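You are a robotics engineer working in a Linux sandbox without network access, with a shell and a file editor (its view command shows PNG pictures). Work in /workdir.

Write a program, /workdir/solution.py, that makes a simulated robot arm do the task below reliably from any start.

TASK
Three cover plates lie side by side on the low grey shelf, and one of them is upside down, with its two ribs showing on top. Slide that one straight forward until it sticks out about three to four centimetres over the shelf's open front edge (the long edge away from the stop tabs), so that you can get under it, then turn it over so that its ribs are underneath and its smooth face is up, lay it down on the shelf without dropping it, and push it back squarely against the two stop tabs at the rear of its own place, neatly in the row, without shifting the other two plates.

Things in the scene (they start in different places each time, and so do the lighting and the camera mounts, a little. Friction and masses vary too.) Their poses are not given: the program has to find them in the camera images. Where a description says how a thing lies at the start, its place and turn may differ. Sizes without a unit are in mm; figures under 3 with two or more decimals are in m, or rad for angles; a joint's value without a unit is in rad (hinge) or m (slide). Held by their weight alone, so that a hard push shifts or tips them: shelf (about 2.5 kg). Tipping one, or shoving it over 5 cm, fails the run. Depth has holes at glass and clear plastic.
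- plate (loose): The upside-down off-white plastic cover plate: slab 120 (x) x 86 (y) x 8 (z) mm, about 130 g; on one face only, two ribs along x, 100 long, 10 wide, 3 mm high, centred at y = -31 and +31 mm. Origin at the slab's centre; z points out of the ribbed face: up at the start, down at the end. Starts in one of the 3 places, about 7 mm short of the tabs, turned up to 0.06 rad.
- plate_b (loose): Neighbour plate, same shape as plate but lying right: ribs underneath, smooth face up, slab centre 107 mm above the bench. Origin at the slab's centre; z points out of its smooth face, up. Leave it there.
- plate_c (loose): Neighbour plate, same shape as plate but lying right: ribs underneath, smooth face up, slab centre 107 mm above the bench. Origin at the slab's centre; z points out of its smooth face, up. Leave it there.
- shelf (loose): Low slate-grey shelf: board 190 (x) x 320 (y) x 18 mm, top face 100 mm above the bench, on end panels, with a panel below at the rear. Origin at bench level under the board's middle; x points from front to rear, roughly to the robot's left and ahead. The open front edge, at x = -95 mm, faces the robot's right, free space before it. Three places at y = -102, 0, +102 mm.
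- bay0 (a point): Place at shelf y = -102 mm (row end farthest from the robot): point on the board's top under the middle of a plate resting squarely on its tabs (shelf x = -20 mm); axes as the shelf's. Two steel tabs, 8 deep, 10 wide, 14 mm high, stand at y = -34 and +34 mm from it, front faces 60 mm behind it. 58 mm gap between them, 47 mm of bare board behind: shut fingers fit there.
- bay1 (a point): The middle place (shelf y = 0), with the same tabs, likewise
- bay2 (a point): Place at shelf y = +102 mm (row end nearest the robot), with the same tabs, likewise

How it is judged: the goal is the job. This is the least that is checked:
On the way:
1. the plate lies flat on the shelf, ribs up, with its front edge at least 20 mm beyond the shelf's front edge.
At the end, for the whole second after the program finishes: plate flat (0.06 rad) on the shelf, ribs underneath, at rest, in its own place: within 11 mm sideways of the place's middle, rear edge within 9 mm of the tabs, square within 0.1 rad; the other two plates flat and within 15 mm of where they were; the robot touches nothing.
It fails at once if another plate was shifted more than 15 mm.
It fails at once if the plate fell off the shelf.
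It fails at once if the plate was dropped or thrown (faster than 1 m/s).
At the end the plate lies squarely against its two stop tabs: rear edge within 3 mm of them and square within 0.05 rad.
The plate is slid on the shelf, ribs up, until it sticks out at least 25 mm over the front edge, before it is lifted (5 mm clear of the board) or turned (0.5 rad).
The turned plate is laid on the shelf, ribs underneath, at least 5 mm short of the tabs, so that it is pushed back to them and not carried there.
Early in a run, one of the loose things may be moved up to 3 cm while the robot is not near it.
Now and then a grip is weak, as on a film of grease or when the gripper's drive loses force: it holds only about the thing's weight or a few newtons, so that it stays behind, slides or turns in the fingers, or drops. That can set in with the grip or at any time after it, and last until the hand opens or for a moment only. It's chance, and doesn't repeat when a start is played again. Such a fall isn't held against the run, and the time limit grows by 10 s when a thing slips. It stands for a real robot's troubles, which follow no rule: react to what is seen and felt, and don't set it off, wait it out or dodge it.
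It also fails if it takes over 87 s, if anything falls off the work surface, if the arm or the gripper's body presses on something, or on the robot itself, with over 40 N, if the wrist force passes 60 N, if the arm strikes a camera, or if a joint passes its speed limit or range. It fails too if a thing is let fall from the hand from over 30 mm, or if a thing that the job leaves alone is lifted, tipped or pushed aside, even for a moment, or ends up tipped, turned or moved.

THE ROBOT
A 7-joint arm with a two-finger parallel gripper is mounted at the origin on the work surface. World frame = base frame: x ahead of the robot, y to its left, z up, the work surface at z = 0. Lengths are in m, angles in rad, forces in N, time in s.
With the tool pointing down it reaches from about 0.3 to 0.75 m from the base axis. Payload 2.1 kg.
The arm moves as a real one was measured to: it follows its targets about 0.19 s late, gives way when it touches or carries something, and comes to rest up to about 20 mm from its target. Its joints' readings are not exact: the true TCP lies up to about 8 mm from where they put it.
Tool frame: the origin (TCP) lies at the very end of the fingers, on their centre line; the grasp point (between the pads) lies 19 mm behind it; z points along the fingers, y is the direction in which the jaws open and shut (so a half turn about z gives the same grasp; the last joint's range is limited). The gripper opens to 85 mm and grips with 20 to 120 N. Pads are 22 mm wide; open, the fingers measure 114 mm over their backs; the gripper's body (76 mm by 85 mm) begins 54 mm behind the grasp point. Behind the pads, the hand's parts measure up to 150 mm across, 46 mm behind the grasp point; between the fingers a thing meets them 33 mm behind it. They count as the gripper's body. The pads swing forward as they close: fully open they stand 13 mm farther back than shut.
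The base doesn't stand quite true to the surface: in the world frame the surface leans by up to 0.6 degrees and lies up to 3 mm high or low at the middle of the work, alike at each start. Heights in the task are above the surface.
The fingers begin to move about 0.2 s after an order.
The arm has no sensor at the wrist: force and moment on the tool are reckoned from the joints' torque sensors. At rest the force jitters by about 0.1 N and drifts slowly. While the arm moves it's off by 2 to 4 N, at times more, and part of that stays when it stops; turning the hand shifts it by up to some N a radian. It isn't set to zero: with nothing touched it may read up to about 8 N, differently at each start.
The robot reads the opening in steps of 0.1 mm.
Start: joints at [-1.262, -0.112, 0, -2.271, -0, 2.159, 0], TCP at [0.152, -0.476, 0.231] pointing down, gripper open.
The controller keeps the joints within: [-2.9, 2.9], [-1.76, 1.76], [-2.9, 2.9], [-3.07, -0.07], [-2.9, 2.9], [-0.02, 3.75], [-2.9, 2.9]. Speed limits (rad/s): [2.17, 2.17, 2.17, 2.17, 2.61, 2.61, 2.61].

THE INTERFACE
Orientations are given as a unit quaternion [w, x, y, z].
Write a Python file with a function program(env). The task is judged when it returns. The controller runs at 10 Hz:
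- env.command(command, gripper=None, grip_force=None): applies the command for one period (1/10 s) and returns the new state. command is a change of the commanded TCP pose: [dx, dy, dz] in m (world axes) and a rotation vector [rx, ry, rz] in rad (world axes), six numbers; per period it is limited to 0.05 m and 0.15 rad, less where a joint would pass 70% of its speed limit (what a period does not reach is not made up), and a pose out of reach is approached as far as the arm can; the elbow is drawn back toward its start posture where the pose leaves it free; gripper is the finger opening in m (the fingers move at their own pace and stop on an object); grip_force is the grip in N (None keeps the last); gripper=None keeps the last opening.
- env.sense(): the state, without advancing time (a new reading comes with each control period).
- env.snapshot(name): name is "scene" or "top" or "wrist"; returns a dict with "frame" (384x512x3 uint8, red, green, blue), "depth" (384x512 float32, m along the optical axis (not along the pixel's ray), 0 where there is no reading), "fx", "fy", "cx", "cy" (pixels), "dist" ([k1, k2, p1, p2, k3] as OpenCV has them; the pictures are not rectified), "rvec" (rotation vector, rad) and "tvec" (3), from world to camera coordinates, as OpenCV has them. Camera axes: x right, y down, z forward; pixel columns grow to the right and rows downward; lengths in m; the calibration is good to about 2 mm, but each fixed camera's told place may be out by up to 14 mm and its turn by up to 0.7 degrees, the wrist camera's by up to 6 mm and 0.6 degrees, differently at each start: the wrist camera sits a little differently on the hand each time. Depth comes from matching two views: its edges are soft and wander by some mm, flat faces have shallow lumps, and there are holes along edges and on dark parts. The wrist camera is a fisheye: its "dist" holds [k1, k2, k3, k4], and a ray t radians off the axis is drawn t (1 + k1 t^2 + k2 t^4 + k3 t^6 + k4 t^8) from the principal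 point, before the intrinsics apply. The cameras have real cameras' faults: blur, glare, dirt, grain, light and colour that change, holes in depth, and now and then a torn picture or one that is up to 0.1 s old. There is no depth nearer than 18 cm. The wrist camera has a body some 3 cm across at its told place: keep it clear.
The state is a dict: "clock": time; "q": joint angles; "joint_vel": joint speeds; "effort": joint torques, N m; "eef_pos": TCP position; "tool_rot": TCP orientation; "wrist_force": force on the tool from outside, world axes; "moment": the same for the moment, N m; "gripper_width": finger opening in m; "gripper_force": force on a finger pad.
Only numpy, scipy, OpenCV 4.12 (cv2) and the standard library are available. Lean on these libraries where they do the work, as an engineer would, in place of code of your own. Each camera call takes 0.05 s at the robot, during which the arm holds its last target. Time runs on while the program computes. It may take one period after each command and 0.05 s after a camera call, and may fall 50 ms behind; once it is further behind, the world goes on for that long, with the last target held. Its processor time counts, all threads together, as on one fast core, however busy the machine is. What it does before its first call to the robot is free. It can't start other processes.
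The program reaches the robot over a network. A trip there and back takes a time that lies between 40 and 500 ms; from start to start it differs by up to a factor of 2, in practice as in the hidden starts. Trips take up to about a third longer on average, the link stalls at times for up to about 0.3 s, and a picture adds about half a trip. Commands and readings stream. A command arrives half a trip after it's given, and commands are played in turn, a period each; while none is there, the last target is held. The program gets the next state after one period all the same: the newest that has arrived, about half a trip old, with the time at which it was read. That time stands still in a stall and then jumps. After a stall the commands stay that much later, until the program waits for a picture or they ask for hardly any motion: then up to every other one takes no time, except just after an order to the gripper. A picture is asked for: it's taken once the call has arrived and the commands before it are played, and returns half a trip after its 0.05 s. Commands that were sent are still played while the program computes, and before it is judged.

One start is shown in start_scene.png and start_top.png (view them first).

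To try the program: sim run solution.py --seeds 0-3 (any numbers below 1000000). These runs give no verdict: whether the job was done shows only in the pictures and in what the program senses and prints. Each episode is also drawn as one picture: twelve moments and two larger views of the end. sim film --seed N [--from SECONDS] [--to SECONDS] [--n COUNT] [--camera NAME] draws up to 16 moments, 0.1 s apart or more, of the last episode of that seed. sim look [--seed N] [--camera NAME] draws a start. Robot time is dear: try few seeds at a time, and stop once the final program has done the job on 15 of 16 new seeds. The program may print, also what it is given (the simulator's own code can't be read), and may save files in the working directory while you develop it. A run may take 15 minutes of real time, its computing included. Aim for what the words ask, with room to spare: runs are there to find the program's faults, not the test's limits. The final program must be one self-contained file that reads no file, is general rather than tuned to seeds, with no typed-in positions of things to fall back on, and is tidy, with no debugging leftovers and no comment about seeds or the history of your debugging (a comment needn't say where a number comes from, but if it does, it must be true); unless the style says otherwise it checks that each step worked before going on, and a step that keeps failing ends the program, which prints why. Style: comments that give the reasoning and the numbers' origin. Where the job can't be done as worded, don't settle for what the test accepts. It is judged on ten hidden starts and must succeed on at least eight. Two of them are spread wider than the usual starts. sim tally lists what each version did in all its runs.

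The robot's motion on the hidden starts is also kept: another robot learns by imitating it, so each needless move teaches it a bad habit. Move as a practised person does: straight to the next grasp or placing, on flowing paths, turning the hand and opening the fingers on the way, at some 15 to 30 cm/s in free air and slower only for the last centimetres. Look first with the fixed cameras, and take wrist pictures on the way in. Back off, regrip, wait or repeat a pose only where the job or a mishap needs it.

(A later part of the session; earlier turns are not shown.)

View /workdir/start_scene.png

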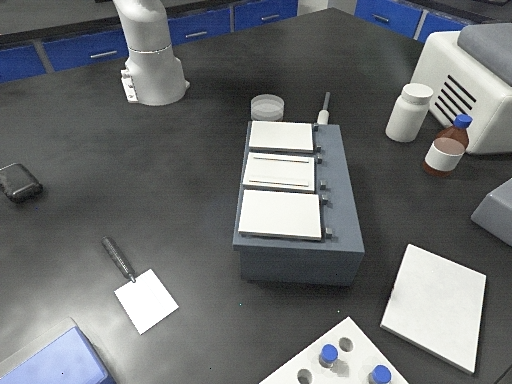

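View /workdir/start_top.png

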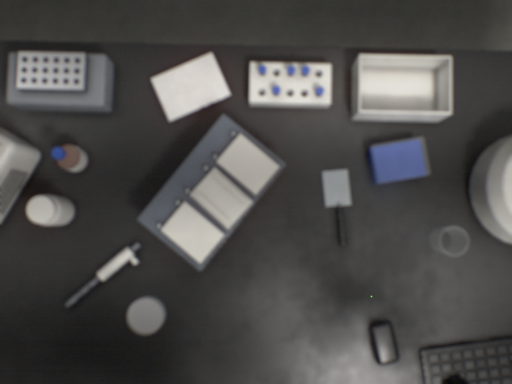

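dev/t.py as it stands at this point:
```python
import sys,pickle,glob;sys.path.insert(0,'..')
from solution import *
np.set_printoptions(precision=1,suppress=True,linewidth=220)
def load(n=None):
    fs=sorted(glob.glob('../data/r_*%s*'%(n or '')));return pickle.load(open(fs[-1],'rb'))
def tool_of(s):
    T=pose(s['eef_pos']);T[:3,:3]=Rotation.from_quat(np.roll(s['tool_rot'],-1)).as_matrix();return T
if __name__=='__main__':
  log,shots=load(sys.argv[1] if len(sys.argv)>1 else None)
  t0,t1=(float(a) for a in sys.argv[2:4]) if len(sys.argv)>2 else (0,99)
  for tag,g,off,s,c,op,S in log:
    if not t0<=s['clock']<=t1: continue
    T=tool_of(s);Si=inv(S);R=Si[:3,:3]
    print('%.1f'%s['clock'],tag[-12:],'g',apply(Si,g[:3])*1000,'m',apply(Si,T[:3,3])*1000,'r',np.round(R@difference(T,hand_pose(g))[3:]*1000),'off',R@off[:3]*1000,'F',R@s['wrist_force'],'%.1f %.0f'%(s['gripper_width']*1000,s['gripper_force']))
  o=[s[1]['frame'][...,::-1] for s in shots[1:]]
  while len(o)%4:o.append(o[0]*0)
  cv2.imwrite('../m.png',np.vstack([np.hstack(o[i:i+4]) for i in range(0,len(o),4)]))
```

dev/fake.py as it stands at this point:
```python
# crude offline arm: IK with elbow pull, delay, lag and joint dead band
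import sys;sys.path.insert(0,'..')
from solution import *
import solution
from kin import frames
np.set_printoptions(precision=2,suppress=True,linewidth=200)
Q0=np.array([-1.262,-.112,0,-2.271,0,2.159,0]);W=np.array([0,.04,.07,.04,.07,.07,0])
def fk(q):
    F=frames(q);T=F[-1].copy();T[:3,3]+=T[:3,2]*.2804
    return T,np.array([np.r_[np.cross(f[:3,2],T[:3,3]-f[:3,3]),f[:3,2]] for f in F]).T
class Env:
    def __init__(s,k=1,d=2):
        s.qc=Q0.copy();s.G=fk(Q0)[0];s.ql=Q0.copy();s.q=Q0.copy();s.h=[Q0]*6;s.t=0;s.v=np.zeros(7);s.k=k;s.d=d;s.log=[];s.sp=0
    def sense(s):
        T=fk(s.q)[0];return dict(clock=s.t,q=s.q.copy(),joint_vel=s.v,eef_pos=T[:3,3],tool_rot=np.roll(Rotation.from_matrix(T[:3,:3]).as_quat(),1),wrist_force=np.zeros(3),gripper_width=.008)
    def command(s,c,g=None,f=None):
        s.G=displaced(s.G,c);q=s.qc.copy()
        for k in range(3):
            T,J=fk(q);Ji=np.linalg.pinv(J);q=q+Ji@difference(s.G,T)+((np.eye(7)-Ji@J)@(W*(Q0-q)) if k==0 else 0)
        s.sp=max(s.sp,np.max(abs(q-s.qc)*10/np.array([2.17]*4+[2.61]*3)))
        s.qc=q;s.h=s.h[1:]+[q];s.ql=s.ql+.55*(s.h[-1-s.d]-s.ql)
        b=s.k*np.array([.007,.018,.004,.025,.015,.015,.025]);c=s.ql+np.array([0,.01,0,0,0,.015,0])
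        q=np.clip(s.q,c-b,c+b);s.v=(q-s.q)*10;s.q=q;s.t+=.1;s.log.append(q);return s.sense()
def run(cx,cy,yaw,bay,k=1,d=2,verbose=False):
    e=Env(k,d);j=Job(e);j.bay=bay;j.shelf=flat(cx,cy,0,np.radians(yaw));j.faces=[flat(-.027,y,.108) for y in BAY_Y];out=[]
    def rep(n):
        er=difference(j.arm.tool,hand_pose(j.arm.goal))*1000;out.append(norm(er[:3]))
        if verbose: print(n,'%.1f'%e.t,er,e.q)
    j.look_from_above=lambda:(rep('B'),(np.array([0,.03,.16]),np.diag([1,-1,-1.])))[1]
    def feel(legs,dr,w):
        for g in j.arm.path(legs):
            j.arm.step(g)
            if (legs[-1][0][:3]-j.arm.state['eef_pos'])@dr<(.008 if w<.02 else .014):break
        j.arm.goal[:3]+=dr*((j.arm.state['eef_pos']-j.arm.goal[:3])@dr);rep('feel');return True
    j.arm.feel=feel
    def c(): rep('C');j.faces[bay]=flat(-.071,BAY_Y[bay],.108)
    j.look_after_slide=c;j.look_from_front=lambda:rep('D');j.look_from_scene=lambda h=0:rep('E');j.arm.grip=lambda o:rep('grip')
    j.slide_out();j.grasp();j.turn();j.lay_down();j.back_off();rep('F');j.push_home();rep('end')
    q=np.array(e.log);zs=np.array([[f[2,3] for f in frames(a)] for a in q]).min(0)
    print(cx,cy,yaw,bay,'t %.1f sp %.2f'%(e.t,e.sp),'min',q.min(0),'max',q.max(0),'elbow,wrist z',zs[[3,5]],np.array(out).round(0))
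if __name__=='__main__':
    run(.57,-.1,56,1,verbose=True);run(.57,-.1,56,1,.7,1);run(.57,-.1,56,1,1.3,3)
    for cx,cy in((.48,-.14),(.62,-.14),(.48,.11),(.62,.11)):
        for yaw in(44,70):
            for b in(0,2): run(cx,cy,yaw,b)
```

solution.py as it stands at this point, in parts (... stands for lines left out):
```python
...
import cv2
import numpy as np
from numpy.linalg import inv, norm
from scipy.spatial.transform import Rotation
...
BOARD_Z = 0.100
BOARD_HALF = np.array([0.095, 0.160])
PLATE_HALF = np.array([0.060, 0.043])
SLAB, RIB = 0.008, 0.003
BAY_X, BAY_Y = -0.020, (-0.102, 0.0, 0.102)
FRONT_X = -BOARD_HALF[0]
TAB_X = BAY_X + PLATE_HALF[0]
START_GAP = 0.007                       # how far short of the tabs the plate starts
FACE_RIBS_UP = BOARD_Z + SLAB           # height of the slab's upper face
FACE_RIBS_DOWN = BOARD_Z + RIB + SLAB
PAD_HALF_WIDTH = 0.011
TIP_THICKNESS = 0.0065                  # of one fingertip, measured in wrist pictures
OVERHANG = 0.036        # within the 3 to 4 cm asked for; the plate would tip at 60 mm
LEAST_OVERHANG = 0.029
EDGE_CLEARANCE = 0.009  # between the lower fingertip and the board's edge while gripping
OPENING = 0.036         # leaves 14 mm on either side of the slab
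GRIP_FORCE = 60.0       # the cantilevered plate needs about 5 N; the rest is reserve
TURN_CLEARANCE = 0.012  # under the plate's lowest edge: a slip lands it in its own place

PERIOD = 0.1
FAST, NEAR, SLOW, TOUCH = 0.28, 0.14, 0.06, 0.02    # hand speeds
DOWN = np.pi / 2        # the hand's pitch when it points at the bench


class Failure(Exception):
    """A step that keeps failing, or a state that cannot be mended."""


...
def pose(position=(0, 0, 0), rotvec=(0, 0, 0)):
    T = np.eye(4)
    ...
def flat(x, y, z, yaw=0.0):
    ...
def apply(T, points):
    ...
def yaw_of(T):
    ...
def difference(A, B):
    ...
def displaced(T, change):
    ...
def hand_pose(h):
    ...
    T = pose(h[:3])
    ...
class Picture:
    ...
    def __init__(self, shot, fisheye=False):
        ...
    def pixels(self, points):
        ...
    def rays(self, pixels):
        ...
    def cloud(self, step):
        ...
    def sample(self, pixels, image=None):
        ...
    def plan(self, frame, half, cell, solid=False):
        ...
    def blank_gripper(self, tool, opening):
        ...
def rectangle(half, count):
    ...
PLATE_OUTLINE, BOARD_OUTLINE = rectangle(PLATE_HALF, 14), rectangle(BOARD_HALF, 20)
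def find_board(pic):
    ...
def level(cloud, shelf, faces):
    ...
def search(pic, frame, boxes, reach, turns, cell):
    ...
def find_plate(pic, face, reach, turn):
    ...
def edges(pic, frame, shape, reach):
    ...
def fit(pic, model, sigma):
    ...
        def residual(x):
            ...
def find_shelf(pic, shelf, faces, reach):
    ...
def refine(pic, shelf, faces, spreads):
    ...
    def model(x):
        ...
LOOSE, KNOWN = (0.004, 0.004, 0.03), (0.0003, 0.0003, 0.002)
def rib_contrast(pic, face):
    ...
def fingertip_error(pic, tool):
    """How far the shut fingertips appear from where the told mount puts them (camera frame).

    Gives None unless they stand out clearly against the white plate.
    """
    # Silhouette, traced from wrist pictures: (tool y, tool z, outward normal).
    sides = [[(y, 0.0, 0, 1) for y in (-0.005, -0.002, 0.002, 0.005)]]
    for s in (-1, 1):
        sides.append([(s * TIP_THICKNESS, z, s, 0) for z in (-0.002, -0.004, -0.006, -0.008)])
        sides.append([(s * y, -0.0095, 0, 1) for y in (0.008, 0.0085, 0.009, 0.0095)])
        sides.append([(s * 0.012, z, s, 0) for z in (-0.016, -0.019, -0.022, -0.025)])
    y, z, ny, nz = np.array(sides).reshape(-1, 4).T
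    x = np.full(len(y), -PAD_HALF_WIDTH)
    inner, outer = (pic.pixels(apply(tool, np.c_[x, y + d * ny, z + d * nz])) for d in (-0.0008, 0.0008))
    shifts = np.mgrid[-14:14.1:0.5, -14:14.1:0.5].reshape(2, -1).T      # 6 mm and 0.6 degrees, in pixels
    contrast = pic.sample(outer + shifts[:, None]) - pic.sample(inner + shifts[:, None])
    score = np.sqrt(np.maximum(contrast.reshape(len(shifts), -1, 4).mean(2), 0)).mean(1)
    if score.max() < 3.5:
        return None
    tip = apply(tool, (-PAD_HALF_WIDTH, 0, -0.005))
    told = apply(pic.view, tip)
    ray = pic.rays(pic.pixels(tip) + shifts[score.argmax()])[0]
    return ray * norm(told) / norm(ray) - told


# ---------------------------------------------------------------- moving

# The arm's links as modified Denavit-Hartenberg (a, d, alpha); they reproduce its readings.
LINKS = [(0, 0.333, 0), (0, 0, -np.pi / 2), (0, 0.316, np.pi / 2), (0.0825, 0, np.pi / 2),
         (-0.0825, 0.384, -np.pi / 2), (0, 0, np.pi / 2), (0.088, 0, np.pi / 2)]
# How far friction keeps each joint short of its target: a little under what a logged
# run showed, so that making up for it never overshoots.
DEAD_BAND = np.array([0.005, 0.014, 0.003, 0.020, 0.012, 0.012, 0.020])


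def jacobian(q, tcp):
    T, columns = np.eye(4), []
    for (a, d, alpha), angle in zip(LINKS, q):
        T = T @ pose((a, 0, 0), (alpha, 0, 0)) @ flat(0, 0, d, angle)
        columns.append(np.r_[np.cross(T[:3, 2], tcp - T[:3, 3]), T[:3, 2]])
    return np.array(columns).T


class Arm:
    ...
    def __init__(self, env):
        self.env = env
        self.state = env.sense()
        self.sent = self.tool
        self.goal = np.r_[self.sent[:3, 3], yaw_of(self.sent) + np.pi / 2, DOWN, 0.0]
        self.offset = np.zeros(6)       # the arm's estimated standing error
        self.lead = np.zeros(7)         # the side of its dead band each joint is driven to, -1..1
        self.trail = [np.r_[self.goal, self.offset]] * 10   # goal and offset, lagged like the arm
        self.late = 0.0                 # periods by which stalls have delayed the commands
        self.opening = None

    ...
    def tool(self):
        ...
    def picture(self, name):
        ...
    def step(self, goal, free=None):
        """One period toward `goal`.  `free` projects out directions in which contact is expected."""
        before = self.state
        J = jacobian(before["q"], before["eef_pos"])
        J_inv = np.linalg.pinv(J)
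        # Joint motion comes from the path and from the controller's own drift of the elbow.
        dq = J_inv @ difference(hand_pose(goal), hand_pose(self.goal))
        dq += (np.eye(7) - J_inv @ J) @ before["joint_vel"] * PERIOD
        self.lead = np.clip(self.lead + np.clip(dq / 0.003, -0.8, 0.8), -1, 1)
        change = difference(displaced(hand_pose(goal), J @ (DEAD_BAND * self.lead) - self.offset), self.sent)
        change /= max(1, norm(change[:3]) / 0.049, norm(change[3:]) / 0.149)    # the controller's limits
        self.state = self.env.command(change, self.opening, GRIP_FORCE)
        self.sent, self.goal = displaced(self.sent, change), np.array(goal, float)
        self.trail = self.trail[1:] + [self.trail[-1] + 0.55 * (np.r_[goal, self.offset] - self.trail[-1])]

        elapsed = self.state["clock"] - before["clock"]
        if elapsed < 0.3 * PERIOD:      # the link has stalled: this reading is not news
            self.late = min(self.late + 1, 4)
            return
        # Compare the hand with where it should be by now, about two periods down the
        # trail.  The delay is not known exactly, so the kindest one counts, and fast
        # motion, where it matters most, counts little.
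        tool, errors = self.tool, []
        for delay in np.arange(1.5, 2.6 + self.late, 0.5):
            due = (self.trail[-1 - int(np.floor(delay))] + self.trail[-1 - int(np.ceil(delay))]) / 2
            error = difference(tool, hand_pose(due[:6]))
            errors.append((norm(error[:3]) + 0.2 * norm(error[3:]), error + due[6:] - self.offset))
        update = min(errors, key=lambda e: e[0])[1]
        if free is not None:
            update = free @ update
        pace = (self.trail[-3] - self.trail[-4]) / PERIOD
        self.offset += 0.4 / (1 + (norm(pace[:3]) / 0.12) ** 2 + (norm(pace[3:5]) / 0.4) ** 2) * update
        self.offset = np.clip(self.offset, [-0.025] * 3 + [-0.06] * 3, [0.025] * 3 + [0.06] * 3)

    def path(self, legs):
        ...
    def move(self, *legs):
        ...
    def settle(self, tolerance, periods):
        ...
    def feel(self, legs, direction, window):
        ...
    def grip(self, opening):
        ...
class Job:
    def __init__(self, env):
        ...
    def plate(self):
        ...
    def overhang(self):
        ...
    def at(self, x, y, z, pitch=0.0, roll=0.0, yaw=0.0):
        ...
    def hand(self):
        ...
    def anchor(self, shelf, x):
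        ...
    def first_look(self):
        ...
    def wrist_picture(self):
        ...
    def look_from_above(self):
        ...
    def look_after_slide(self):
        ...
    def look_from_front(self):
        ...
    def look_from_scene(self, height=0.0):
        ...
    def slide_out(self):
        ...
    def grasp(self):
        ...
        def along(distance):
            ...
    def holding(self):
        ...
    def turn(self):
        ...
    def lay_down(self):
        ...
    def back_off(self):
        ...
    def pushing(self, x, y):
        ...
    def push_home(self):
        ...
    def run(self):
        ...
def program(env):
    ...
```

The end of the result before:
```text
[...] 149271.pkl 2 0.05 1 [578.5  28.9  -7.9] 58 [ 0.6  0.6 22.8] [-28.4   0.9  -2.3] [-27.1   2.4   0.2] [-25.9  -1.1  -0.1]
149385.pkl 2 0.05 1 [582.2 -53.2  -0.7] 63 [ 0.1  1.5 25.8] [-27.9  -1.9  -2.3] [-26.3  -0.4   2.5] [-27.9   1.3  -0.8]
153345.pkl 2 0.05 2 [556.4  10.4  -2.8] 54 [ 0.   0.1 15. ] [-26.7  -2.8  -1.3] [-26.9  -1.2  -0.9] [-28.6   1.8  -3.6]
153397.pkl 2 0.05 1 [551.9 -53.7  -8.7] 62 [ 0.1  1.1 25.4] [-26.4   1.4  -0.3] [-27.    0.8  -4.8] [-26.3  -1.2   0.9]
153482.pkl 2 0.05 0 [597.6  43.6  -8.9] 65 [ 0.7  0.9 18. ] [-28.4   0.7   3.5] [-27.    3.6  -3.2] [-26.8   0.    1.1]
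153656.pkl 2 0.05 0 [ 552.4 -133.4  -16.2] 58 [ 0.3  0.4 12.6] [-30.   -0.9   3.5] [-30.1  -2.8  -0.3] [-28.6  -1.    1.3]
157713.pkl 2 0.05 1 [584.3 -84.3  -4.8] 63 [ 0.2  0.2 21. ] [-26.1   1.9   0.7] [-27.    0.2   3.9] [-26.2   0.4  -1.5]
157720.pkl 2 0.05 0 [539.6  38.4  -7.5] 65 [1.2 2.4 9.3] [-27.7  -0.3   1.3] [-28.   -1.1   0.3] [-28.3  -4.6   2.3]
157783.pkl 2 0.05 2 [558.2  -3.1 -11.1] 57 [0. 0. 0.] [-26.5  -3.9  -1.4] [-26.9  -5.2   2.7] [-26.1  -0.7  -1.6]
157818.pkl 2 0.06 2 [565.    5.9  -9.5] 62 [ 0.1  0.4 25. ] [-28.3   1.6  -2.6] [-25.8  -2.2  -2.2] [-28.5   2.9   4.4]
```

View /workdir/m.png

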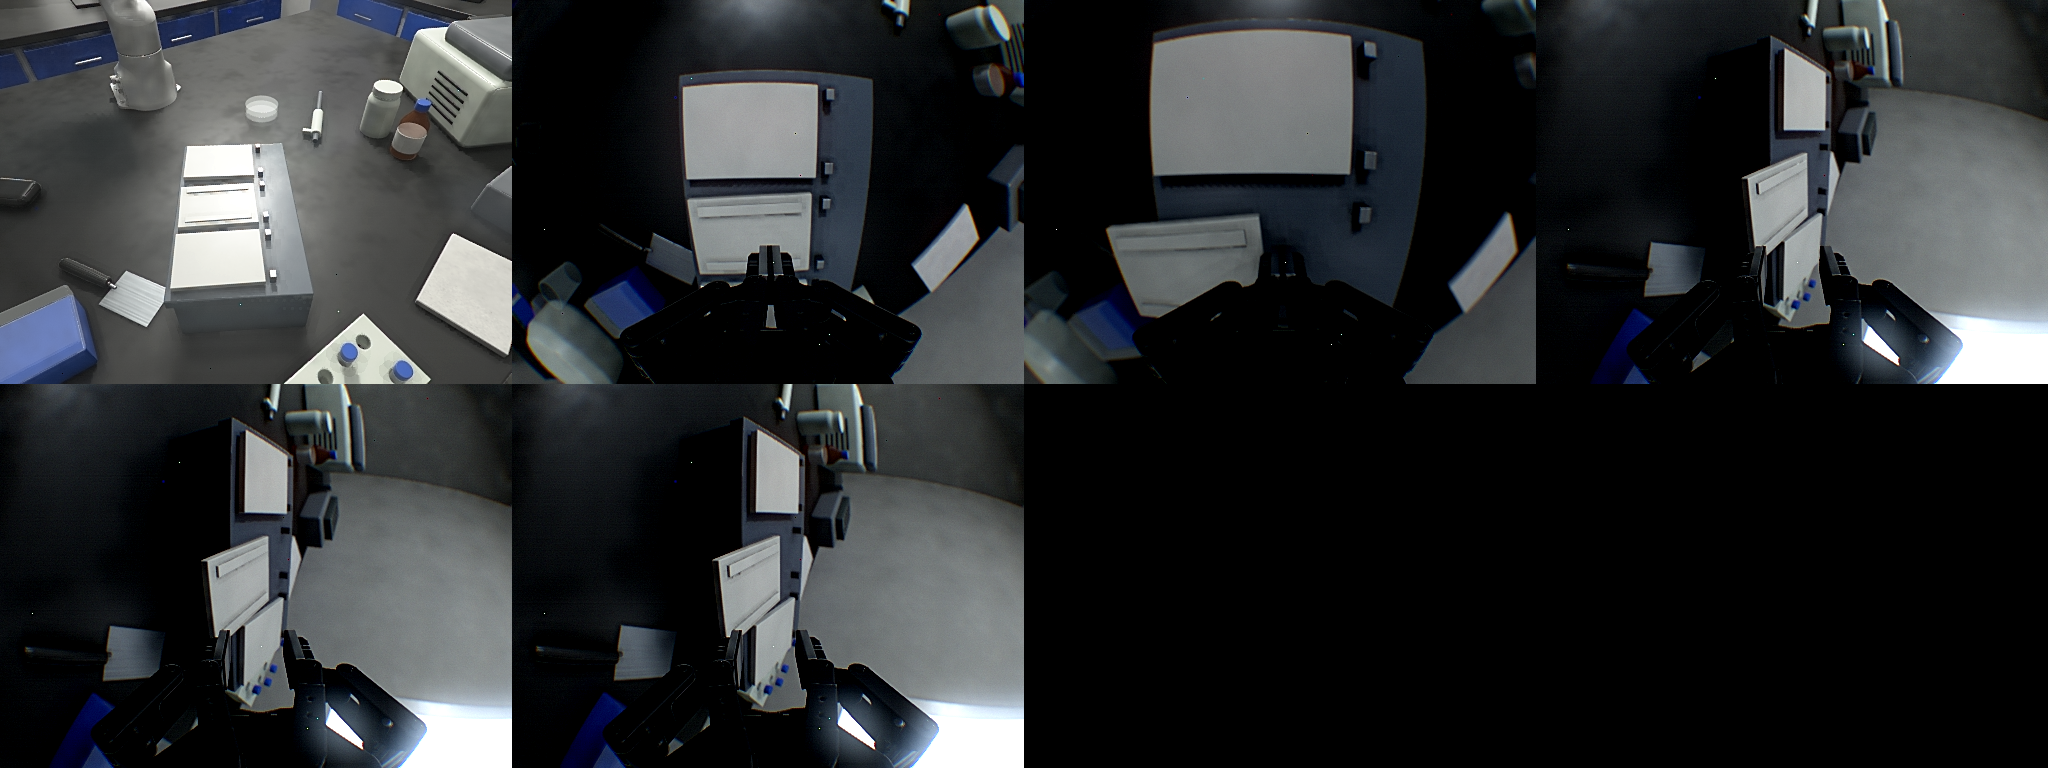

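```bash
cd /workdir/dev; cat > j.py <<'E'
from t import *
import fake
np.set_printoptions(precision=1,suppress=True,linewidth=220)
log,shots=load()
G=fake.fk(fake.Q0)[0];C=[];y=G.copy()
for i,(tag,g,off,s,c,op,S) in enumerate(log):
    G=displaced(G,c);C.append(G)
    y=displaced(y,.55*difference(C[max(i-2,0)],y))
    T,J=fake.fk(s['q']);Ji=np.linalg.pinv(J)
    ff=Ji@(difference(G,hand_pose(log[min(i+1,len(log)-1)][1]))+off)
    if 20<i<62: print('%.1f'%s['clock'],'e',np.round(Ji@difference(T,y)*1000),'v',np.round(s['joint_vel']*100),'ff',np.round(ff*1000))
d=pickle.load(open(glob.glob('../data/g_*157783*')[0],'rb'));d2=pickle.load(open(glob.glob('../data/g_*157720*')[0],'rb'))
cv2.imwrite('../m.png',cv2.resize(np.vstack([np.hstack([x[n]['frame'][...,::-1] for n in('scene','top')]) for x in(d,d2)]),None,fx=1.8,fy=1.8))
E
python3 j.py
```

View /workdir/m.png

```text
2.6 e [-10. -54. -15. -58.  33.  10. -43.] v [ 36.  45.  11.  42. -28.  -0.  27.] ff [  2.   8.   4.  20. -12.  11.  19.]
2.7 e [-10. -51. -10. -59.  31.  17. -39.] v [ 36.  45.   6.  42. -23.  -0.  24.] ff [  2.   8.   2.  19. -12.  10.  19.]
2.8 e [ -5. -37.  -1. -49.  27.  22. -32.] v [ 30.  38.   0.  35. -14.  -0.  16.] ff [  2.   8.  -0.  19. -12.  10.  19.]
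2.9 e [ -4. -30.   1. -46.  26.  26. -30.] v [20. 30. -0. 27. -7. -0. 10.] ff [ 2.  6. -0. 19. -8. 11. 15.]
3.0 e [ -1. -14.   6. -33.  23.  29. -27.] v [12. 16. -7. 13.  0.  0.  1.] ff [ 2.  5. -0. 18. -5. 11. 11.]
3.3 e [ -4.   0.   2. -21.  17.  31. -23.] v [ 5.  1. -5.  1.  0. -0.  0.] ff [ 2.  8. -1. 18. -4. 12. 18.]
3.4 e [ -4.  -4.   1. -25.  14.  34. -20.] v [ 2.  0. -2.  0. -0. -0. -0.] ff [  3.   8.  -1.  18. -12.  12.  20.]
3.5 e [ -4.  -9.   1. -29.  13.  38. -24.] v [ 8.  1. -8.  1.  0. -3. -0.] ff [  4.   8.  -1.  18. -12.  12.  20.]
3.6 e [ -7. -14.   1. -34.  19.  40. -31.] v [ 12.   5. -11.   4.   0.  -7.   0.] ff [  3.   8.  -1.  18. -12.  12.  20.]
3.7 e [-11. -22.  -0. -40.  26.  39. -40.] v [17. 11. -9.  8. -1. -4.  6.] ff [  3.   8.  -1.  18. -12.  12.  20.]
3.8 e [-13. -30.   1. -47.  29.  38. -43.] v [21. 21. -8. 15. -8.  0. 16.] ff [  4.   8.  -2.  18. -12.  12.  20.]
3.9 e [-17. -44.   1. -57.  34.  36. -50.] v [ 23.  27.  -7.  20. -10.   0.  19.] ff [  4.   8.  -2.  18. -12.  12.  20.]
4.0 e [-15. -39.   5. -54.  31.  32. -43.] v [ 25.  33.  -8.  27. -11.   0.  21.] ff [  5.   7.  -3.  18. -12.  12.  20.]
4.1 e [-16. -41.   7. -56.  31.  28. -42.] v [ 25.  35.  -9.  29. -10.   0.  19.] ff [  5.   7.  -3.  18. -12.  12.  20.]
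4.2 e [-16. -39.   8. -53.  30.  22. -41.] v [ 23.  34. -10.  28.  -8.   0.  15.] ff [  6.   8.  -4.   3. -12.  12.  20.]
4.3 e [-14. -30.  10. -43.  27.  14. -36.] v [ 20.  29. -12.  23.  -4.   0.   9.] ff [  6.   8.  -4. -13. -11.  12.  19.]
4.4 e [-11. -18.  10. -24.  24.   3. -32.] v [ 15.  21. -12.   7.  -1.   3.   3.] ff [  5.   8.  -3. -22.  -8.  13.  14.]
4.5 e [-12. -14.  10. -11.  24.  -6. -32.] v [ 12.  19. -13.   0.  -0.   5.   0.] ff [  3.   9.  -0. -22.  -2.  13.   6.]
4.6 e [-11.  -5.   9.  -0.  22. -14. -30.] v [ 10.  19. -11.  -1.   0.  11.   0.] ff [ -1.   9.   3. -22.   6.  13.  -5.]
4.7 e [-10.   0.   7.   7.  18. -20. -24.] v [ 6. -3. -5.  0.  0.  5.  0.] ff [ -4.   5.   6. -22.   8.   8. -17.]
4.8 e [ -7.  -7.   5.  12.  14. -29. -17.] v [ 7. -0. -7. -1. -0. 11.  0.] ff [ -3.   5.   6. -23.   7.  13. -16.]
4.9 e [ -4. -11.   4.  16.  11. -36.  -7.] v [ 7. -0. -7. -2. -0. 14.  0.] ff [ -4.  -3.   6. -23.   7.  13. -16.]
5.0 e [ -3. -13.   3.  19.  11. -40.  -3.] v [ 7.  0. -8. -2. -0. 18.  0.] ff [ -4. -14.   6. -23.   6.  13. -16.]
5.1 e [ -2.  -6.   2.  21.   9. -37.  -0.] v [ 7.  0. -8. -2.  0. 16. -0.] ff [ -4. -20.   7. -23.   6.  13. -16.]
5.2 e [  1.   5.   1.  23.   6. -30.   4.] v [ 6.  0. -8. -2. -1. 15. -0.] ff [ -4. -20.   7. -23.   6.  13. -16.]
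5.3 e [  3.  15.  -0.  27.   3. -23.   9.] v [ 5.  0. -7. -2. -0. 11. -0.] ff [ -5. -20.   6. -23.   6.  13. -16.]
5.4 e [  7.  23.  -1.  32.  -0. -20.  16.] v [ 3. -1. -7. -1.  0.  6. -0.] ff [ -7. -20.   4. -23.   7.  13. -16.]
5.5 e [ 11.  30.  -3.  39.  -5. -17.  23.] v [ 0. -3. -8. -4. -0.  1. -6.] ff [-10. -20.   2. -23.   7.  13. -17.]
5.6 e [ 15.  33.  -4.  43. -11. -17.  28.] v [  0.  -6. -11.  -8.   4.  -0. -11.] ff [-10. -20.   2. -23.   7.  13. -17.]
5.7 e [ 16.  35.  -5.  44. -14. -16.  31.] v [  0.  -8. -14. -10.   7.   0. -15.] ff [-10. -20.   2. -23.   8.  13. -17.]
5.8 e [ 16.  37.  -6.  46. -16. -16.  33.] v [ -0.  -8. -13. -11.   8.   0. -17.] ff [ -7. -20.   3. -23.   7.  13. -16.]
5.9 e [ 16.  37.  -7.  47. -18. -17.  34.] v [ -0.  -9. -11. -12.   8.  -0. -16.] ff [ -5. -20.   5. -23.   6.  13. -16.]
6.0 e [ 14.  37.  -8.  46. -18. -18.  33.] v [ -1.  -8.  -6. -12.   7.   1. -15.] ff [ -3. -20.   6. -23.   6.  13. -16.]
6.1 e [ 14.  37.  -8.  45. -19. -18.  33.] v [ -1.  -8.  -4. -12.   6.   2. -14.] ff [ -3. -20.   6. -23.   6.  13. -16.]
6.2 e [ 15.  38.  -7.  46. -20. -18.  35.] v [  0.  -8.  -3. -11.   6.   2. -12.] ff [ -3. -20.   6. -23.   6.  13. -16.]
6.3 e [ 15.  36.  -7.  43. -20. -17.  35.] v [  0.  -7.  -3. -10.   6.   2. -10.] ff [ -3. -20.   6. -23.   6.  13. -16.]
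6.4 e [ 14.  34.  -6.  39. -19. -16.  33.] v [-0. -5. -3. -7.  4.  1. -6.] ff [ -3. -20.   5. -23.   6.  13. -16.]
6.5 e [ 13.  31.  -6.  35. -18. -15.  30.] v [ 0. -2. -1. -3.  3.  1. -3.] ff [ -3. -20.   5. -23.   7.  13. -16.]
6.6 e [ 12.  30.  -6.  33. -18. -15.  30.] v [ 0. -1. -1. -1.  2.  0. -1.] ff [ -3. -20.   5. -23.   7.  13. -16.]
7.0 e [ 10.  29.  -7.  32. -15. -14.  28.] v [-0. -0. -1.  0.  0.  0. -0.] ff [ -3. -20.   5. -18.   7.   4. -16.]
7.1 e [ 10.  28.  -6.  30. -15. -14.  27.] v [ 0.  0. -0. -0.  0.  0. -0.] ff [ -2. -20.   5.  -2.   7.  -6. -11.]
```

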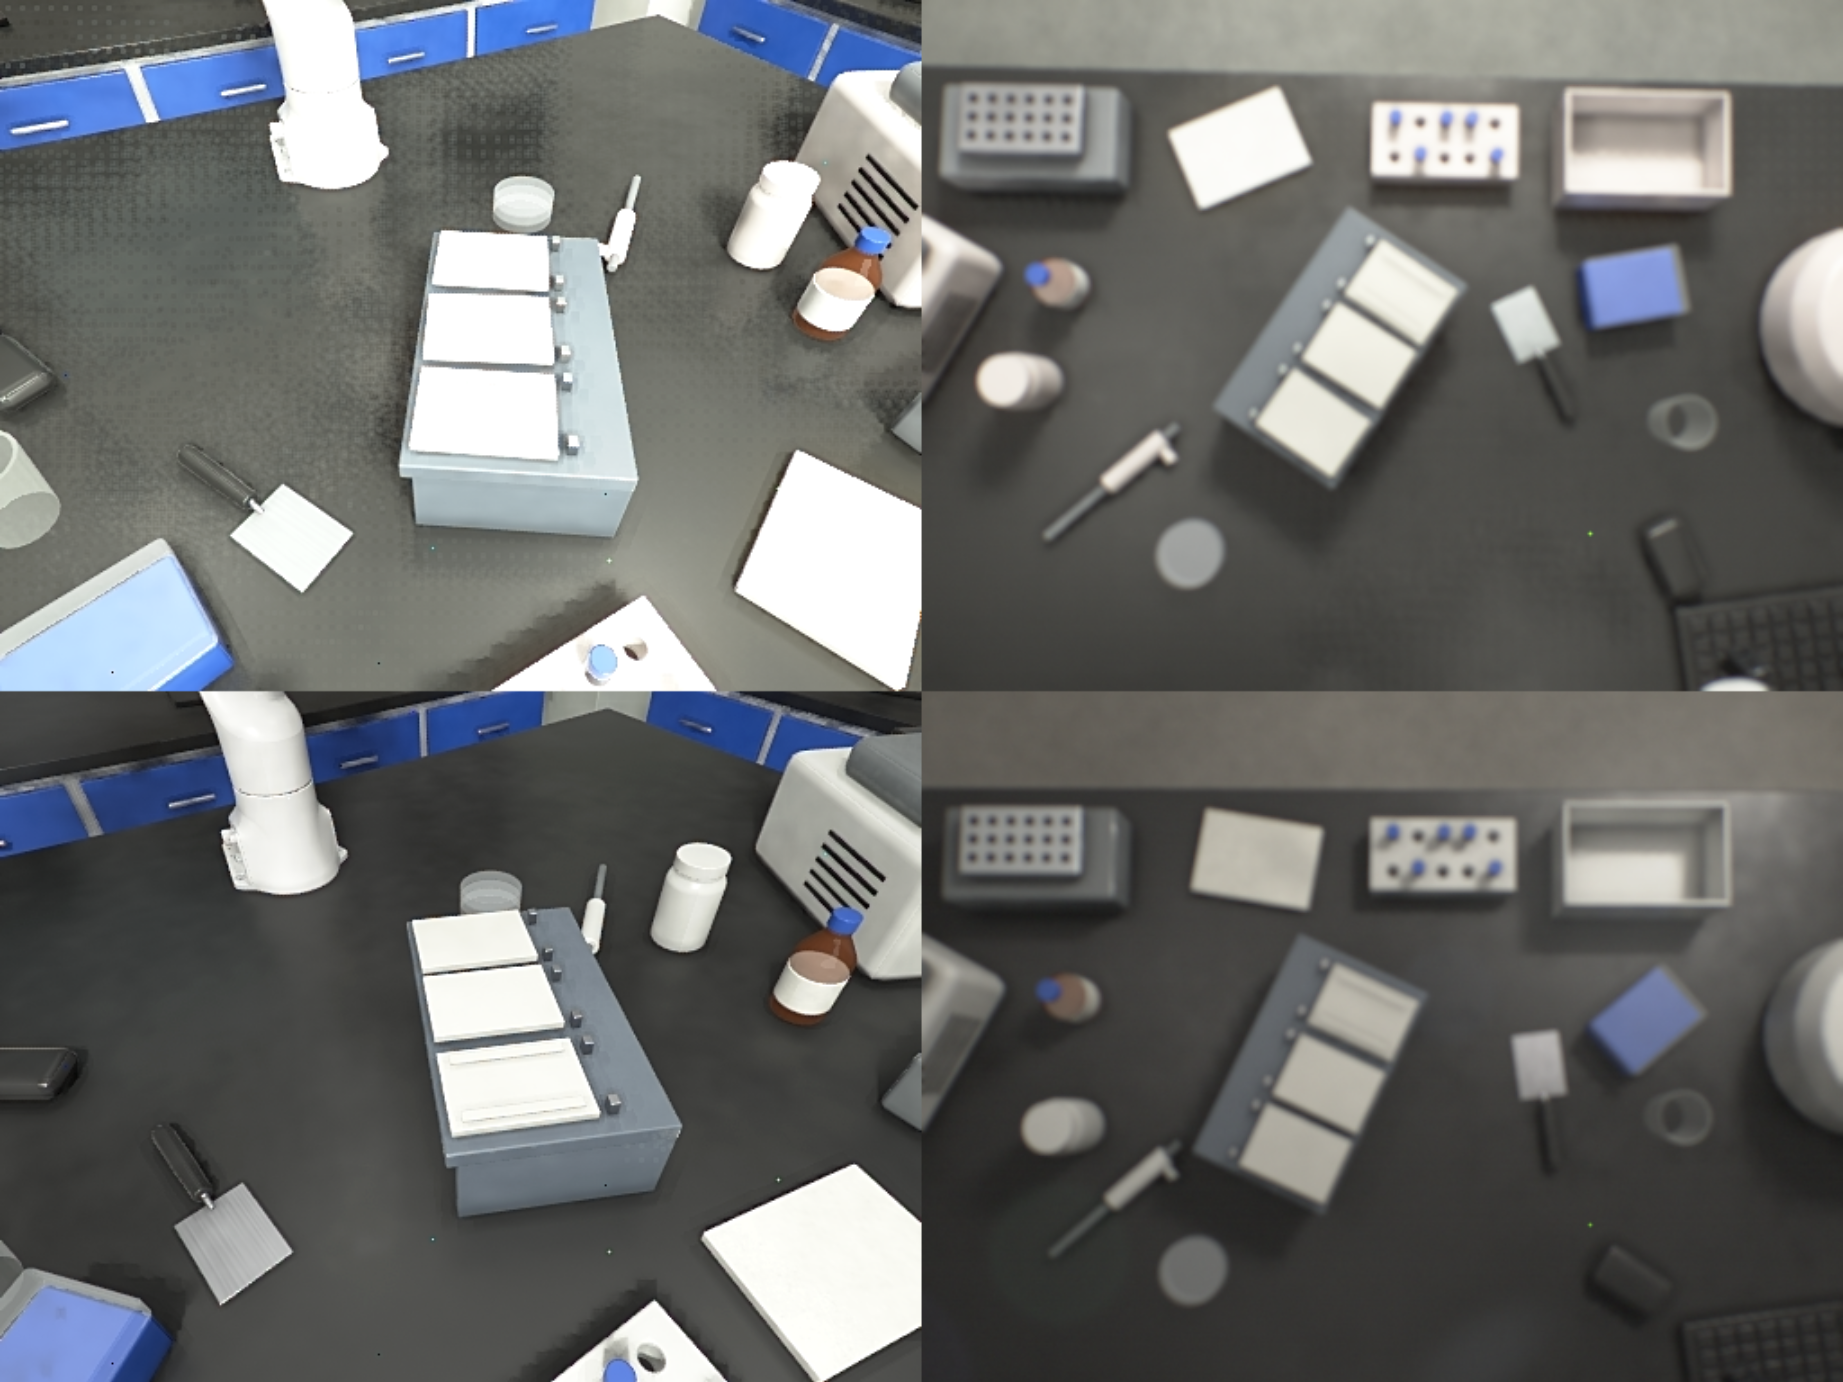

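```bash
cd /workdir/dev; cat > k.py <<'E'
from t import *
import fake
from scipy.optimize import least_squares
np.set_printoptions(precision=4,suppress=True,linewidth=220)
def series(states,Gs):
    t=np.array([s['clock'] for s in states]);q=np.array([s['q'] for s in states]);qc=[];Jz=[]
    Wi=np.diag([.02,1,.02,1,1,1,1])
    for k,G in enumerate(Gs):
        x=np.array([np.interp(t[k]+.29,t,c) for c in q.T])
        for _ in range(3):
            T,J=fake.fk(x);x=x+Wi@J.T@np.linalg.solve(J@Wi@J.T,difference(G,T))
        qc.append(x);Jz.append(J[2])
    return t,q,np.array(qc),np.array(Jz)
D=[]
log,shots=pickle.load(open(sorted(glob.glob('../data/e_*'))[-1],'rb'))
G0=fake.fk(fake.Q0)[0];off=difference(G0,tool_of(shots[0][2]))
D.append(series([l[2] for l in log],[displaced(l[1],off) for l in log]))
for f in sorted(glob.glob('../data/r_*'))[:8]:
    log,shots=pickle.load(open(f,'rb'));G=G0;Gs=[]
    for l in log: G=displaced(G,l[4]);Gs.append(G)
    D.append(series([l[3] for l in log],Gs))
def simj(j,p,d):
    t,q,qc,Jz=d;b,tau,dl,sag,c0=p;tt=np.arange(t[0],t[-1],.025)
    u=np.interp(tt-dl,t,qc[:,j]-sag*Jz[:,j]+c0);x=q[0,j];o=[]
    for a in u:
        o.append(x);e=a-x;x+=(e-b if e>b else e+b if e<-b else 0)*.025/tau
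    return np.interp(t,tt,o)-q[:,j]
for j in range(7):
    r=least_squares(lambda p:np.r_[np.concatenate([simj(j,p,d) for d in D]),p[4]*.3,p[3]*.1],[.015,.2,.1,0,0],x_scale=[.01,.1,.1,.01,.01],loss='soft_l1',f_scale=.003)
    print(j,r.x,np.std(r.fun),np.median(abs(r.fun)))
E
python3 k.py
```

```text
0 [ 0.0011  0.0397  0.275  -0.      0.0006] 0.002017141718928585 0.0011634786995294855
1 [ 0.0204  0.1305  0.2463 -0.0106  0.017 ] 0.006350696840805012 0.0031696722448929515
2 [-0.002   0.1716  0.1611 -0.0102 -0.0012] 0.003982250724497559 0.002111003468869957
3 [ 0.0228  0.1321  0.2651 -0.0118 -0.0028] 0.005469437497698913 0.0026083977202726594
4 [0.0183 0.0651 0.2544 0.0855 0.0096] 0.005055006022732837 0.0022246333905584226
5 [0.0189 0.1742 0.1662 0.0355 0.0115] 0.011319418409566254 0.00907891053949128
6 [ 0.0259  0.1369  0.19    0.     -0.0043] 0.012929637283703041 0.004805337350338501
```

```bash
cd /workdir; python3 - <<'E'
s=open('solution.py').read()
a=s.index("# How far friction keeps each joint");b=s.index("def jacobian")
s=s[:a]+'''# Fitted to logged motion: friction stops each joint this far short of its target (taken
# at four fifths, so that making up for it does not overshoot), and the hand's weight sags it.
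DEAD_BAND = 0.8 * np.array([0.004, 0.020, 0.002, 0.023, 0.018, 0.019, 0.026])
SAG = np.array([0, 0.011, 0, 0.003, 0, 0.008, 0])


'''+s[b:]
s=s.replace("""        self.lead = np.zeros(7)         # the side of its dead band each joint is driven to, -1..1
""","""        self.lead = np.zeros(7)         # the side of its dead band each joint is driven to, -1..1
""")
a=s.index("        J_inv = np.linalg.pinv(J)");b=s.index("        change /= max(1,")
s=s[:a]+'''        # Each joint's target is led by its dead band, in the direction it still has to go.
        to_go = np.linalg.pinv(J) @ difference(hand_pose(goal), self.tool)
        self.lead += np.clip(np.clip(to_go / DL, -1, 1) - self.lead, -RL, RL)
        change = difference(displaced(hand_pose(goal), J @ (DEAD_BAND * self.lead - SAG) - self.offset), self.sent)
'''+s[b:]
s=s.replace("self.offset += 0.4 /","self.offset += GI /").replace("np.arange(1.5, 2.6 + self.late","np.arange(2.0, 3.1 + self.late").replace("PERIOD = 0.1\n","PERIOD = 0.1\nDL, RL, GI = 0.004, 1.0, 0.3\n")
open('solution.py','w').write(s)
f=open('dev/fake.py').read()
a=f.index("        s.qc=q;s.h=");b=f.index("def run(")
f=f[:a]+'''        s.qc=q;s.h=s.h[1:]+[q];H=np.array(s.h);q=s.q.copy()
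        b=s.k*np.array([.004,.020,.002,.023,.018,.019,.026]);tau=np.array([.12,.14,.12,.14,.1,.17,.14]);dl=np.array([.2,.24,.2,.25,.22,.18,.19])+(s.d-2)*.05
        for m in range(4):
            u=np.array([np.interp(5-(3-m)*.25-dl[j]*10,range(6),H[:,j]) for j in range(7)])+s.sag
            e=u-q;q+=(e-np.clip(e,-b,b))*.025/tau
        s.v=(q-s.q)*10;s.q=q;s.t+=.1;s.log.append(q);s.G_.append((s.job.arm.goal[:3].copy(),fk(q)[0][:3,3]));return s.sense()
'''+f[b:]
f=f.replace("s.log=[];","s.log=[];s.G_=[];s.sag=np.array([0,.011,0,.003,0,.008,0])+np.random.default_rng(int(k*10+d)).normal(size=7)*[.001,.003,.001,.002,.004,.005,.003];").replace("j=Job(e);","j=Job(e);e.job=j;")
f=f.replace("    q=np.array(e.log);","""    g=np.array([a for a,_ in e.G_]);m=np.array([b for _,b in e.G_]);ct=[]
    for i in range(25,len(m)):
        p=np.array([np.interp(np.arange(i-6,i+.1,.1),np.arange(len(g)),c) for c in g.T]).T
        if norm(g[i]-g[i-3])<.024 and m[i,2]<.16: ct.append(norm(p-m[i],axis=1).min()*1000)
    if verbose is None: return np.mean(ct),np.max(ct),np.mean(out[1:-1]),e.t
    q=np.array(e.log);""")
f=f[:f.index("if __name__")]
open('dev/fake.py','w').write(f)
E
cd dev; cat > tune.py <<'E'
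from fake import *
B=solution.DEAD_BAND/.8
for sc,dl,rl,gi in[(0,.004,1,.3),(.8,.004,1,.3),(.8,.002,1,.3),(.8,.008,1,.3),(.8,.004,2,.3),(.8,.004,.5,.3),(.8,.004,1,.15),(.8,.004,1,0),(.8,.008,1,.15),(.6,.004,1,.3),(.6,.004,1,.15),(.9,.006,1,.15)]:
    solution.DEAD_BAND=B*sc;solution.DL,solution.RL,solution.GI=dl,rl,gi
    print(sc,dl,rl,gi,*[np.array(run(*a,verbose=None)) for a in[(.57,-.1,56,1,1,2),(.53,.05,64,0,.85,1),(.57,0,54,2,1.15,3)]])
E
python3 tune.py
```

```text
0 0.004 1 0.3 [ 5.88 17.83  6.27 21.9 ] [ 5.17 15.5   5.4  22.2 ] [ 6.22 22.31  7.16 22.5 ]
0.8 0.004 1 0.3 [ 2.83  6.49  3.54 20.5 ] [ 2.36  8.29  1.9  21.2 ] [ 3.54 19.17  3.93 22.3 ]
0.8 0.002 1 0.3 [ 2.86  7.74  2.66 20.5 ] [ 2.36  7.73  2.2  20.9 ] [ 3.5  18.73  4.27 22.4 ]
0.8 0.008 1 0.3 [ 2.96  6.43  3.7  20.5 ] [ 2.52  7.49  2.09 21.3 ] [ 3.7  19.08  3.84 22.4 ]
0.8 0.004 2 0.3 [ 2.81  6.14  3.53 20.6 ] [ 2.16  8.87  1.98 20.8 ] [ 3.51 16.09  3.82 22.3 ]
0.8 0.004 0.5 0.3 [ 3.07 10.98  2.72 20.6 ] [ 2.42  7.98  2.71 20.7 ] [ 3.61 21.19  5.06 22.3 ]
0.8 0.004 1 0.15 [ 3.06  8.58  3.52 20.7 ] [ 2.31  7.87  1.88 20.9 ] [ 3.75 18.81  3.8  21.9 ]
0.8 0.004 1 0 [ 4.02 13.54  4.26 21.2 ] [ 2.87 10.2   2.62 21.1 ] [ 3.99 12.84  4.34 22.3 ]
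0.8 0.008 1 0.15 [ 3.31  8.52  3.88 20.7 ] [ 2.53  6.99  2.3  21.1 ] [ 4.11 18.66  3.83 22.1 ]
0.6 0.004 1 0.3 [ 3.73  8.97  4.02 21.1 ] [ 2.8   8.45  2.38 20.9 ] [ 4.15 17.94  5.56 22.4 ]
0.6 0.004 1 0.15 [ 4.06 12.85  3.98 21.3 ] [ 3.12  9.83  2.6  21.1 ] [ 4.51 16.72  4.86 22.  ]
0.9 0.006 1 0.15 [ 2.68  7.05  3.29 20.2 ] [ 2.17  9.07  1.95 20.7 ] [ 3.45 19.69  3.58 21.8 ]
```

```bash
cd /workdir; python3 - <<'E'
s=open('solution.py').read()
s=s.replace("""        to_go = np.linalg.pinv(J) @ difference(hand_pose(goal), self.tool)
""","""        under_way = difference(hand_pose(self.trail[-1][:6]), hand_pose(self.trail[-1 - PD][:6]))
        to_go = np.linalg.pinv(J) @ (difference(hand_pose(goal), self.tool) - under_way)
""").replace("DL, RL, GI = 0.004, 1.0, 0.3","DL, RL, GI, PD = 0.004, 2.0, 0.2, 2")
open('solution.py','w').write(s)
E
cd dev; sed -i 's/    if verbose is None: return/    if verbose==2:\n        for i in range(25,len(m)): print(i,apply(inv(j.shelf),g[i])*1000,(m[i]-(g[i-3]+g[i-4])\/2)@j.shelf[:3,:3]*1000)\n    if verbose is None: return/' fake.py; cat > tune.py <<'E'
from fake import *
B=solution.DEAD_BAND/.8
for sc,dl,pd,gi in[(.85,.004,0,.2),(.85,.004,1,.2),(.85,.004,2,.2),(.85,.004,3,.2),(.85,.002,2,.2),(.85,.004,2,.1),(.85,.004,2,.35)]:
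    solution.DEAD_BAND=B*sc;solution.DL,solution.PD,solution.GI=dl,pd,gi
    print(sc,dl,pd,gi,*[np.array(run(*a,verbose=None)) for a in[(.57,-.1,56,1,1,2),(.53,.05,64,0,.85,1),(.57,0,54,2,1.15,3)]])
solution.DL,solution.PD,solution.GI=.004,2,.2
np.set_printoptions(precision=0)
run(.57,-.1,56,1,1,2,2)
E
python3 tune.py | tr -s ' ' | awk 'NR<8||NR%2'
```

```text
0.85 0.004 0 0.2 [ 2.61 6.29 3.16 20.6 ] [ 2.11 9. 1.89 20.7 ] [ 3.36 16.44 3.53 22. ]
0.85 0.004 1 0.2 [ 2.61 6.53 3.38 20.5 ] [ 2.14 9.34 2.06 20.6 ] [ 3.51 16.92 3.86 22. ]
0.85 0.004 2 0.2 [ 2.61 6.05 3.42 20.5 ] [ 2.17 8.5 2.66 20.7 ] [ 3.66 17.23 4.04 21.9 ]
0.85 0.004 3 0.2 [ 3.14 13.72 3.12 20.5 ] [ 2.7 9.35 3.38 22. ] [ 3.5 17.35 3.34 22.4 ]
0.85 0.002 2 0.2 [ 2.42 5.85 3.39 20.6 ] [ 2.19 9.22 3.12 20.8 ] [ 3.57 17.04 4.09 22. ]
0.85 0.004 2 0.1 [ 2.69 8.84 2.64 21. ] [ 2.24 7.77 2.92 20.6 ] [ 3.86 15.68 3.58 22.2 ]
0.85 0.004 2 0.35 [ 2.61 7.03 3.78 20.5 ] [ 2.16 9.71 3.33 21.1 ] [ 3.52 17.88 3.7 22.1 ]
feel 4.9 [ 2. -2. 0. -1. -4. -10.] [-0. 0. 0. -2. -0. 2. 1.]
D 9.0 [ 2. 7. 1. -46. 36. -5.] [-1. 0. -0. -2. 1. 2. -1.]
E 15.1 [-0. 2. 2. 5. -3. 3.] [-1. 1. 0. -2. 1. 2. 2.]
grip 16.0 [-1. 3. 0. 7. 8. 9.] [-1. 1. 0. -2. 1. 2. 2.]
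feel 19.8 [-1. 1. -1. 6. 4. 1.] [-2. 1. 1. -2. 1. 2. 1.]
25 [-17. 25. 191.] [ 9. 1. -1.]
27 [-16. 25. 190.] [ 1. 1. -1.]
29 [ -5. 21. 182.] [ 2. 0. -2.]
31 [ 16. 13. 167.] [11. 1. -7.]
33 [ 37. 6. 152.] [ 15. 0. -10.]
35 [ 50. 1. 137.] [13. 0. -9.]
37 [ 52. 0. 125.] [ 5. -0. -7.]
39 [ 52. 0. 114.] [-1. -1. -6.]
41 [ 52. 0. 108.] [-2. -2. -5.]
43 [ 52. 0. 104.] [-1. -3. -2.]
45 [ 52. 0. 100.] [-0. -4. -1.]
47 [52. 0. 96.] [-1. -4. -1.]
49 [ 52. 0. 100.] [-0. -3. -1.]
51 [ 51. 0. 100.] [-0. -1. -0.]
53 [ 47. 0. 101.] [-2. -2. -2.]
55 [ 37. 0. 102.] [-6. -3. -1.]
57 [ 25. 0. 102.] [-7. -1. -1.]
59 [ 13. 0. 102.] [-7. 1. -1.]
61 [ 2. 0. 102.] [-8. 0. -1.]
63 [ -4. 0. 102.] [-8. 0. -1.]
65 [ -5. 0. 102.] [-2. 2. -1.]
67 [ -5. 0. 102.] [ 0. 2. -1.]
69 [ -4. 0. 103.] [-1. 1. -1.]
71 [ -3. 0. 117.] [-0. 2. -1.]
73 [-21. 0. 142.] [-2. 2. 7.]
75 [-50. 0. 158.] [-14. -5. 15.]
77 [-70. 0. 160.] [-16. -9. 10.]
79 [-89. 0. 160.] [-12. -11. 5.]
81 [-107. 0. 160.] [-16. -7. 5.]
83 [-126. 0. 160.] [-19. -3. 10.]
85 [-144. 0. 160.] [-16. 10. -3.]
87 [-160. 0. 160.] [-14. 6. 1.]
89 [-166. 0. 160.] [-11. 2. 1.]
91 [-166. -0. 159.] [-3. 1. 0.]
93 [-163. -0. 152.] [2. 1. 1.]
95 [-158. -0. 136.] [ 5. 1. -1.]
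97 [-153. 0. 121.] [ 6. 1. -3.]
99 [-146. -0. 108.] [ 7. 1. -3.]
101 [-136. -0. 104.] [ 8. -0. -3.]
103 [-124. 0. 104.] [10. -1. 2.]
105 [-112. -0. 104.] [11. -3. 4.]
107 [-105. 0. 104.] [10. -4. 4.]
109 [-104. 0. 104.] [ 5. -4. 4.]
111 [-104. 0. 104.] [-1. -5. 4.]
113 [-104. 0. 104.] [-2. -3. 3.]
115 [-104. 0. 104.] [-1. -0. 5.]
117 [-104. 0. 104.] [1. 1. 2.]
119 [-104. 0. 106.] [-0. -3. -0.]
121 [-104. 0. 116.] [-1. -4. 4.]
123 [-104. 0. 127.] [2. 1. 3.]
125 [-104. 0. 137.] [2. 3. 0.]
127 [-104. 0. 146.] [ 1. 3. -1.]
129 [-104. 0. 153.] [-1. 2. 0.]
131 [-104. 0. 158.] [-2. 1. 1.]
133 [-104. 0. 161.] [-2. 1. 1.]
135 [-104. 0. 161.] [-2. -0. 1.]
137 [-104. 0. 159.] [-2. -0. -0.]
139 [-104. 0. 154.] [-1. 0. -1.]
141 [-104. 0. 146.] [ 0. 2. -2.]
143 [-104. 0. 138.] [ 1. 3. -3.]
145 [-104. 0. 128.] [ 2. 3. -3.]
147 [-104. 0. 121.] [ 2. 2. -3.]
149 [-104. 0. 119.] [ 1. 1. -1.]
151 [-104. 0. 119.] [ 2. 2. -1.]
153 [-104. 0. 117.] [ 1. -0. 0.]
155 [-104. 0. 112.] [-1. -4. 2.]
157 [-104. 0. 108.] [ 1. 1. -2.]
159 [-104. 0. 104.] [ 2. 3. -4.]
161 [-105. 0. 107.] [ 1. 1. -4.]
163 [-119. -0. 107.] [-4. -3. 4.]
165 [-140. 0. 107.] [-15. -1. 0.]
167 [-146. -0. 108.] [-16. -1. -1.]
169 [-146. 0. 110.] [-4. -0. -0.]
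171 [-147. 0. 111.] [-2. 0. 1.]
173 [-148. -0. 113.] [-3. -2. 1.]
175 [-148. -0. 114.] [-3. -2. 1.]
177 [-149. -0. 115.] [-3. -2. 1.]
179 [-149. 0. 116.] [-2. -1. 0.]
181 [-149. -0. 116.] [-0. -0. -1.]
183 [-143. -0. 116.] [ 1. -0. -2.]
185 [-131. -0. 116.] [ 5. -0. -1.]
187 [-119. -0. 116.] [ 8. -1. -1.]
189 [-107. -0. 116.] [ 9. -0. -1.]
191 [-95. -0. 116.] [ 9. -0. -1.]
193 [-87. 0. 116.] [ 9. 0. -0.]
195 [-82. -0. 116.] [ 6. 1. -0.]
197 [-78. -0. 116.] [ 5. 1. -1.]
199 [-82. -0. 116.] [ 5. 1. -1.]
201 [-96. -0. 116.] [-1. 2. -3.]
203 [-115. -0. 116.] [-9. 4. -4.]
0.57 -0.1 56 1 t 20.5 sp 0.50 min [-2. -0. -0. -2. -0. 2. -1.] max [-0. 1. 1. -2. 1. 2. 2.] elbow,wrist z [0. 0.] [ 5. 3. 2. 7. 4. 3. 4. 4. 2. 1. 18.]
```

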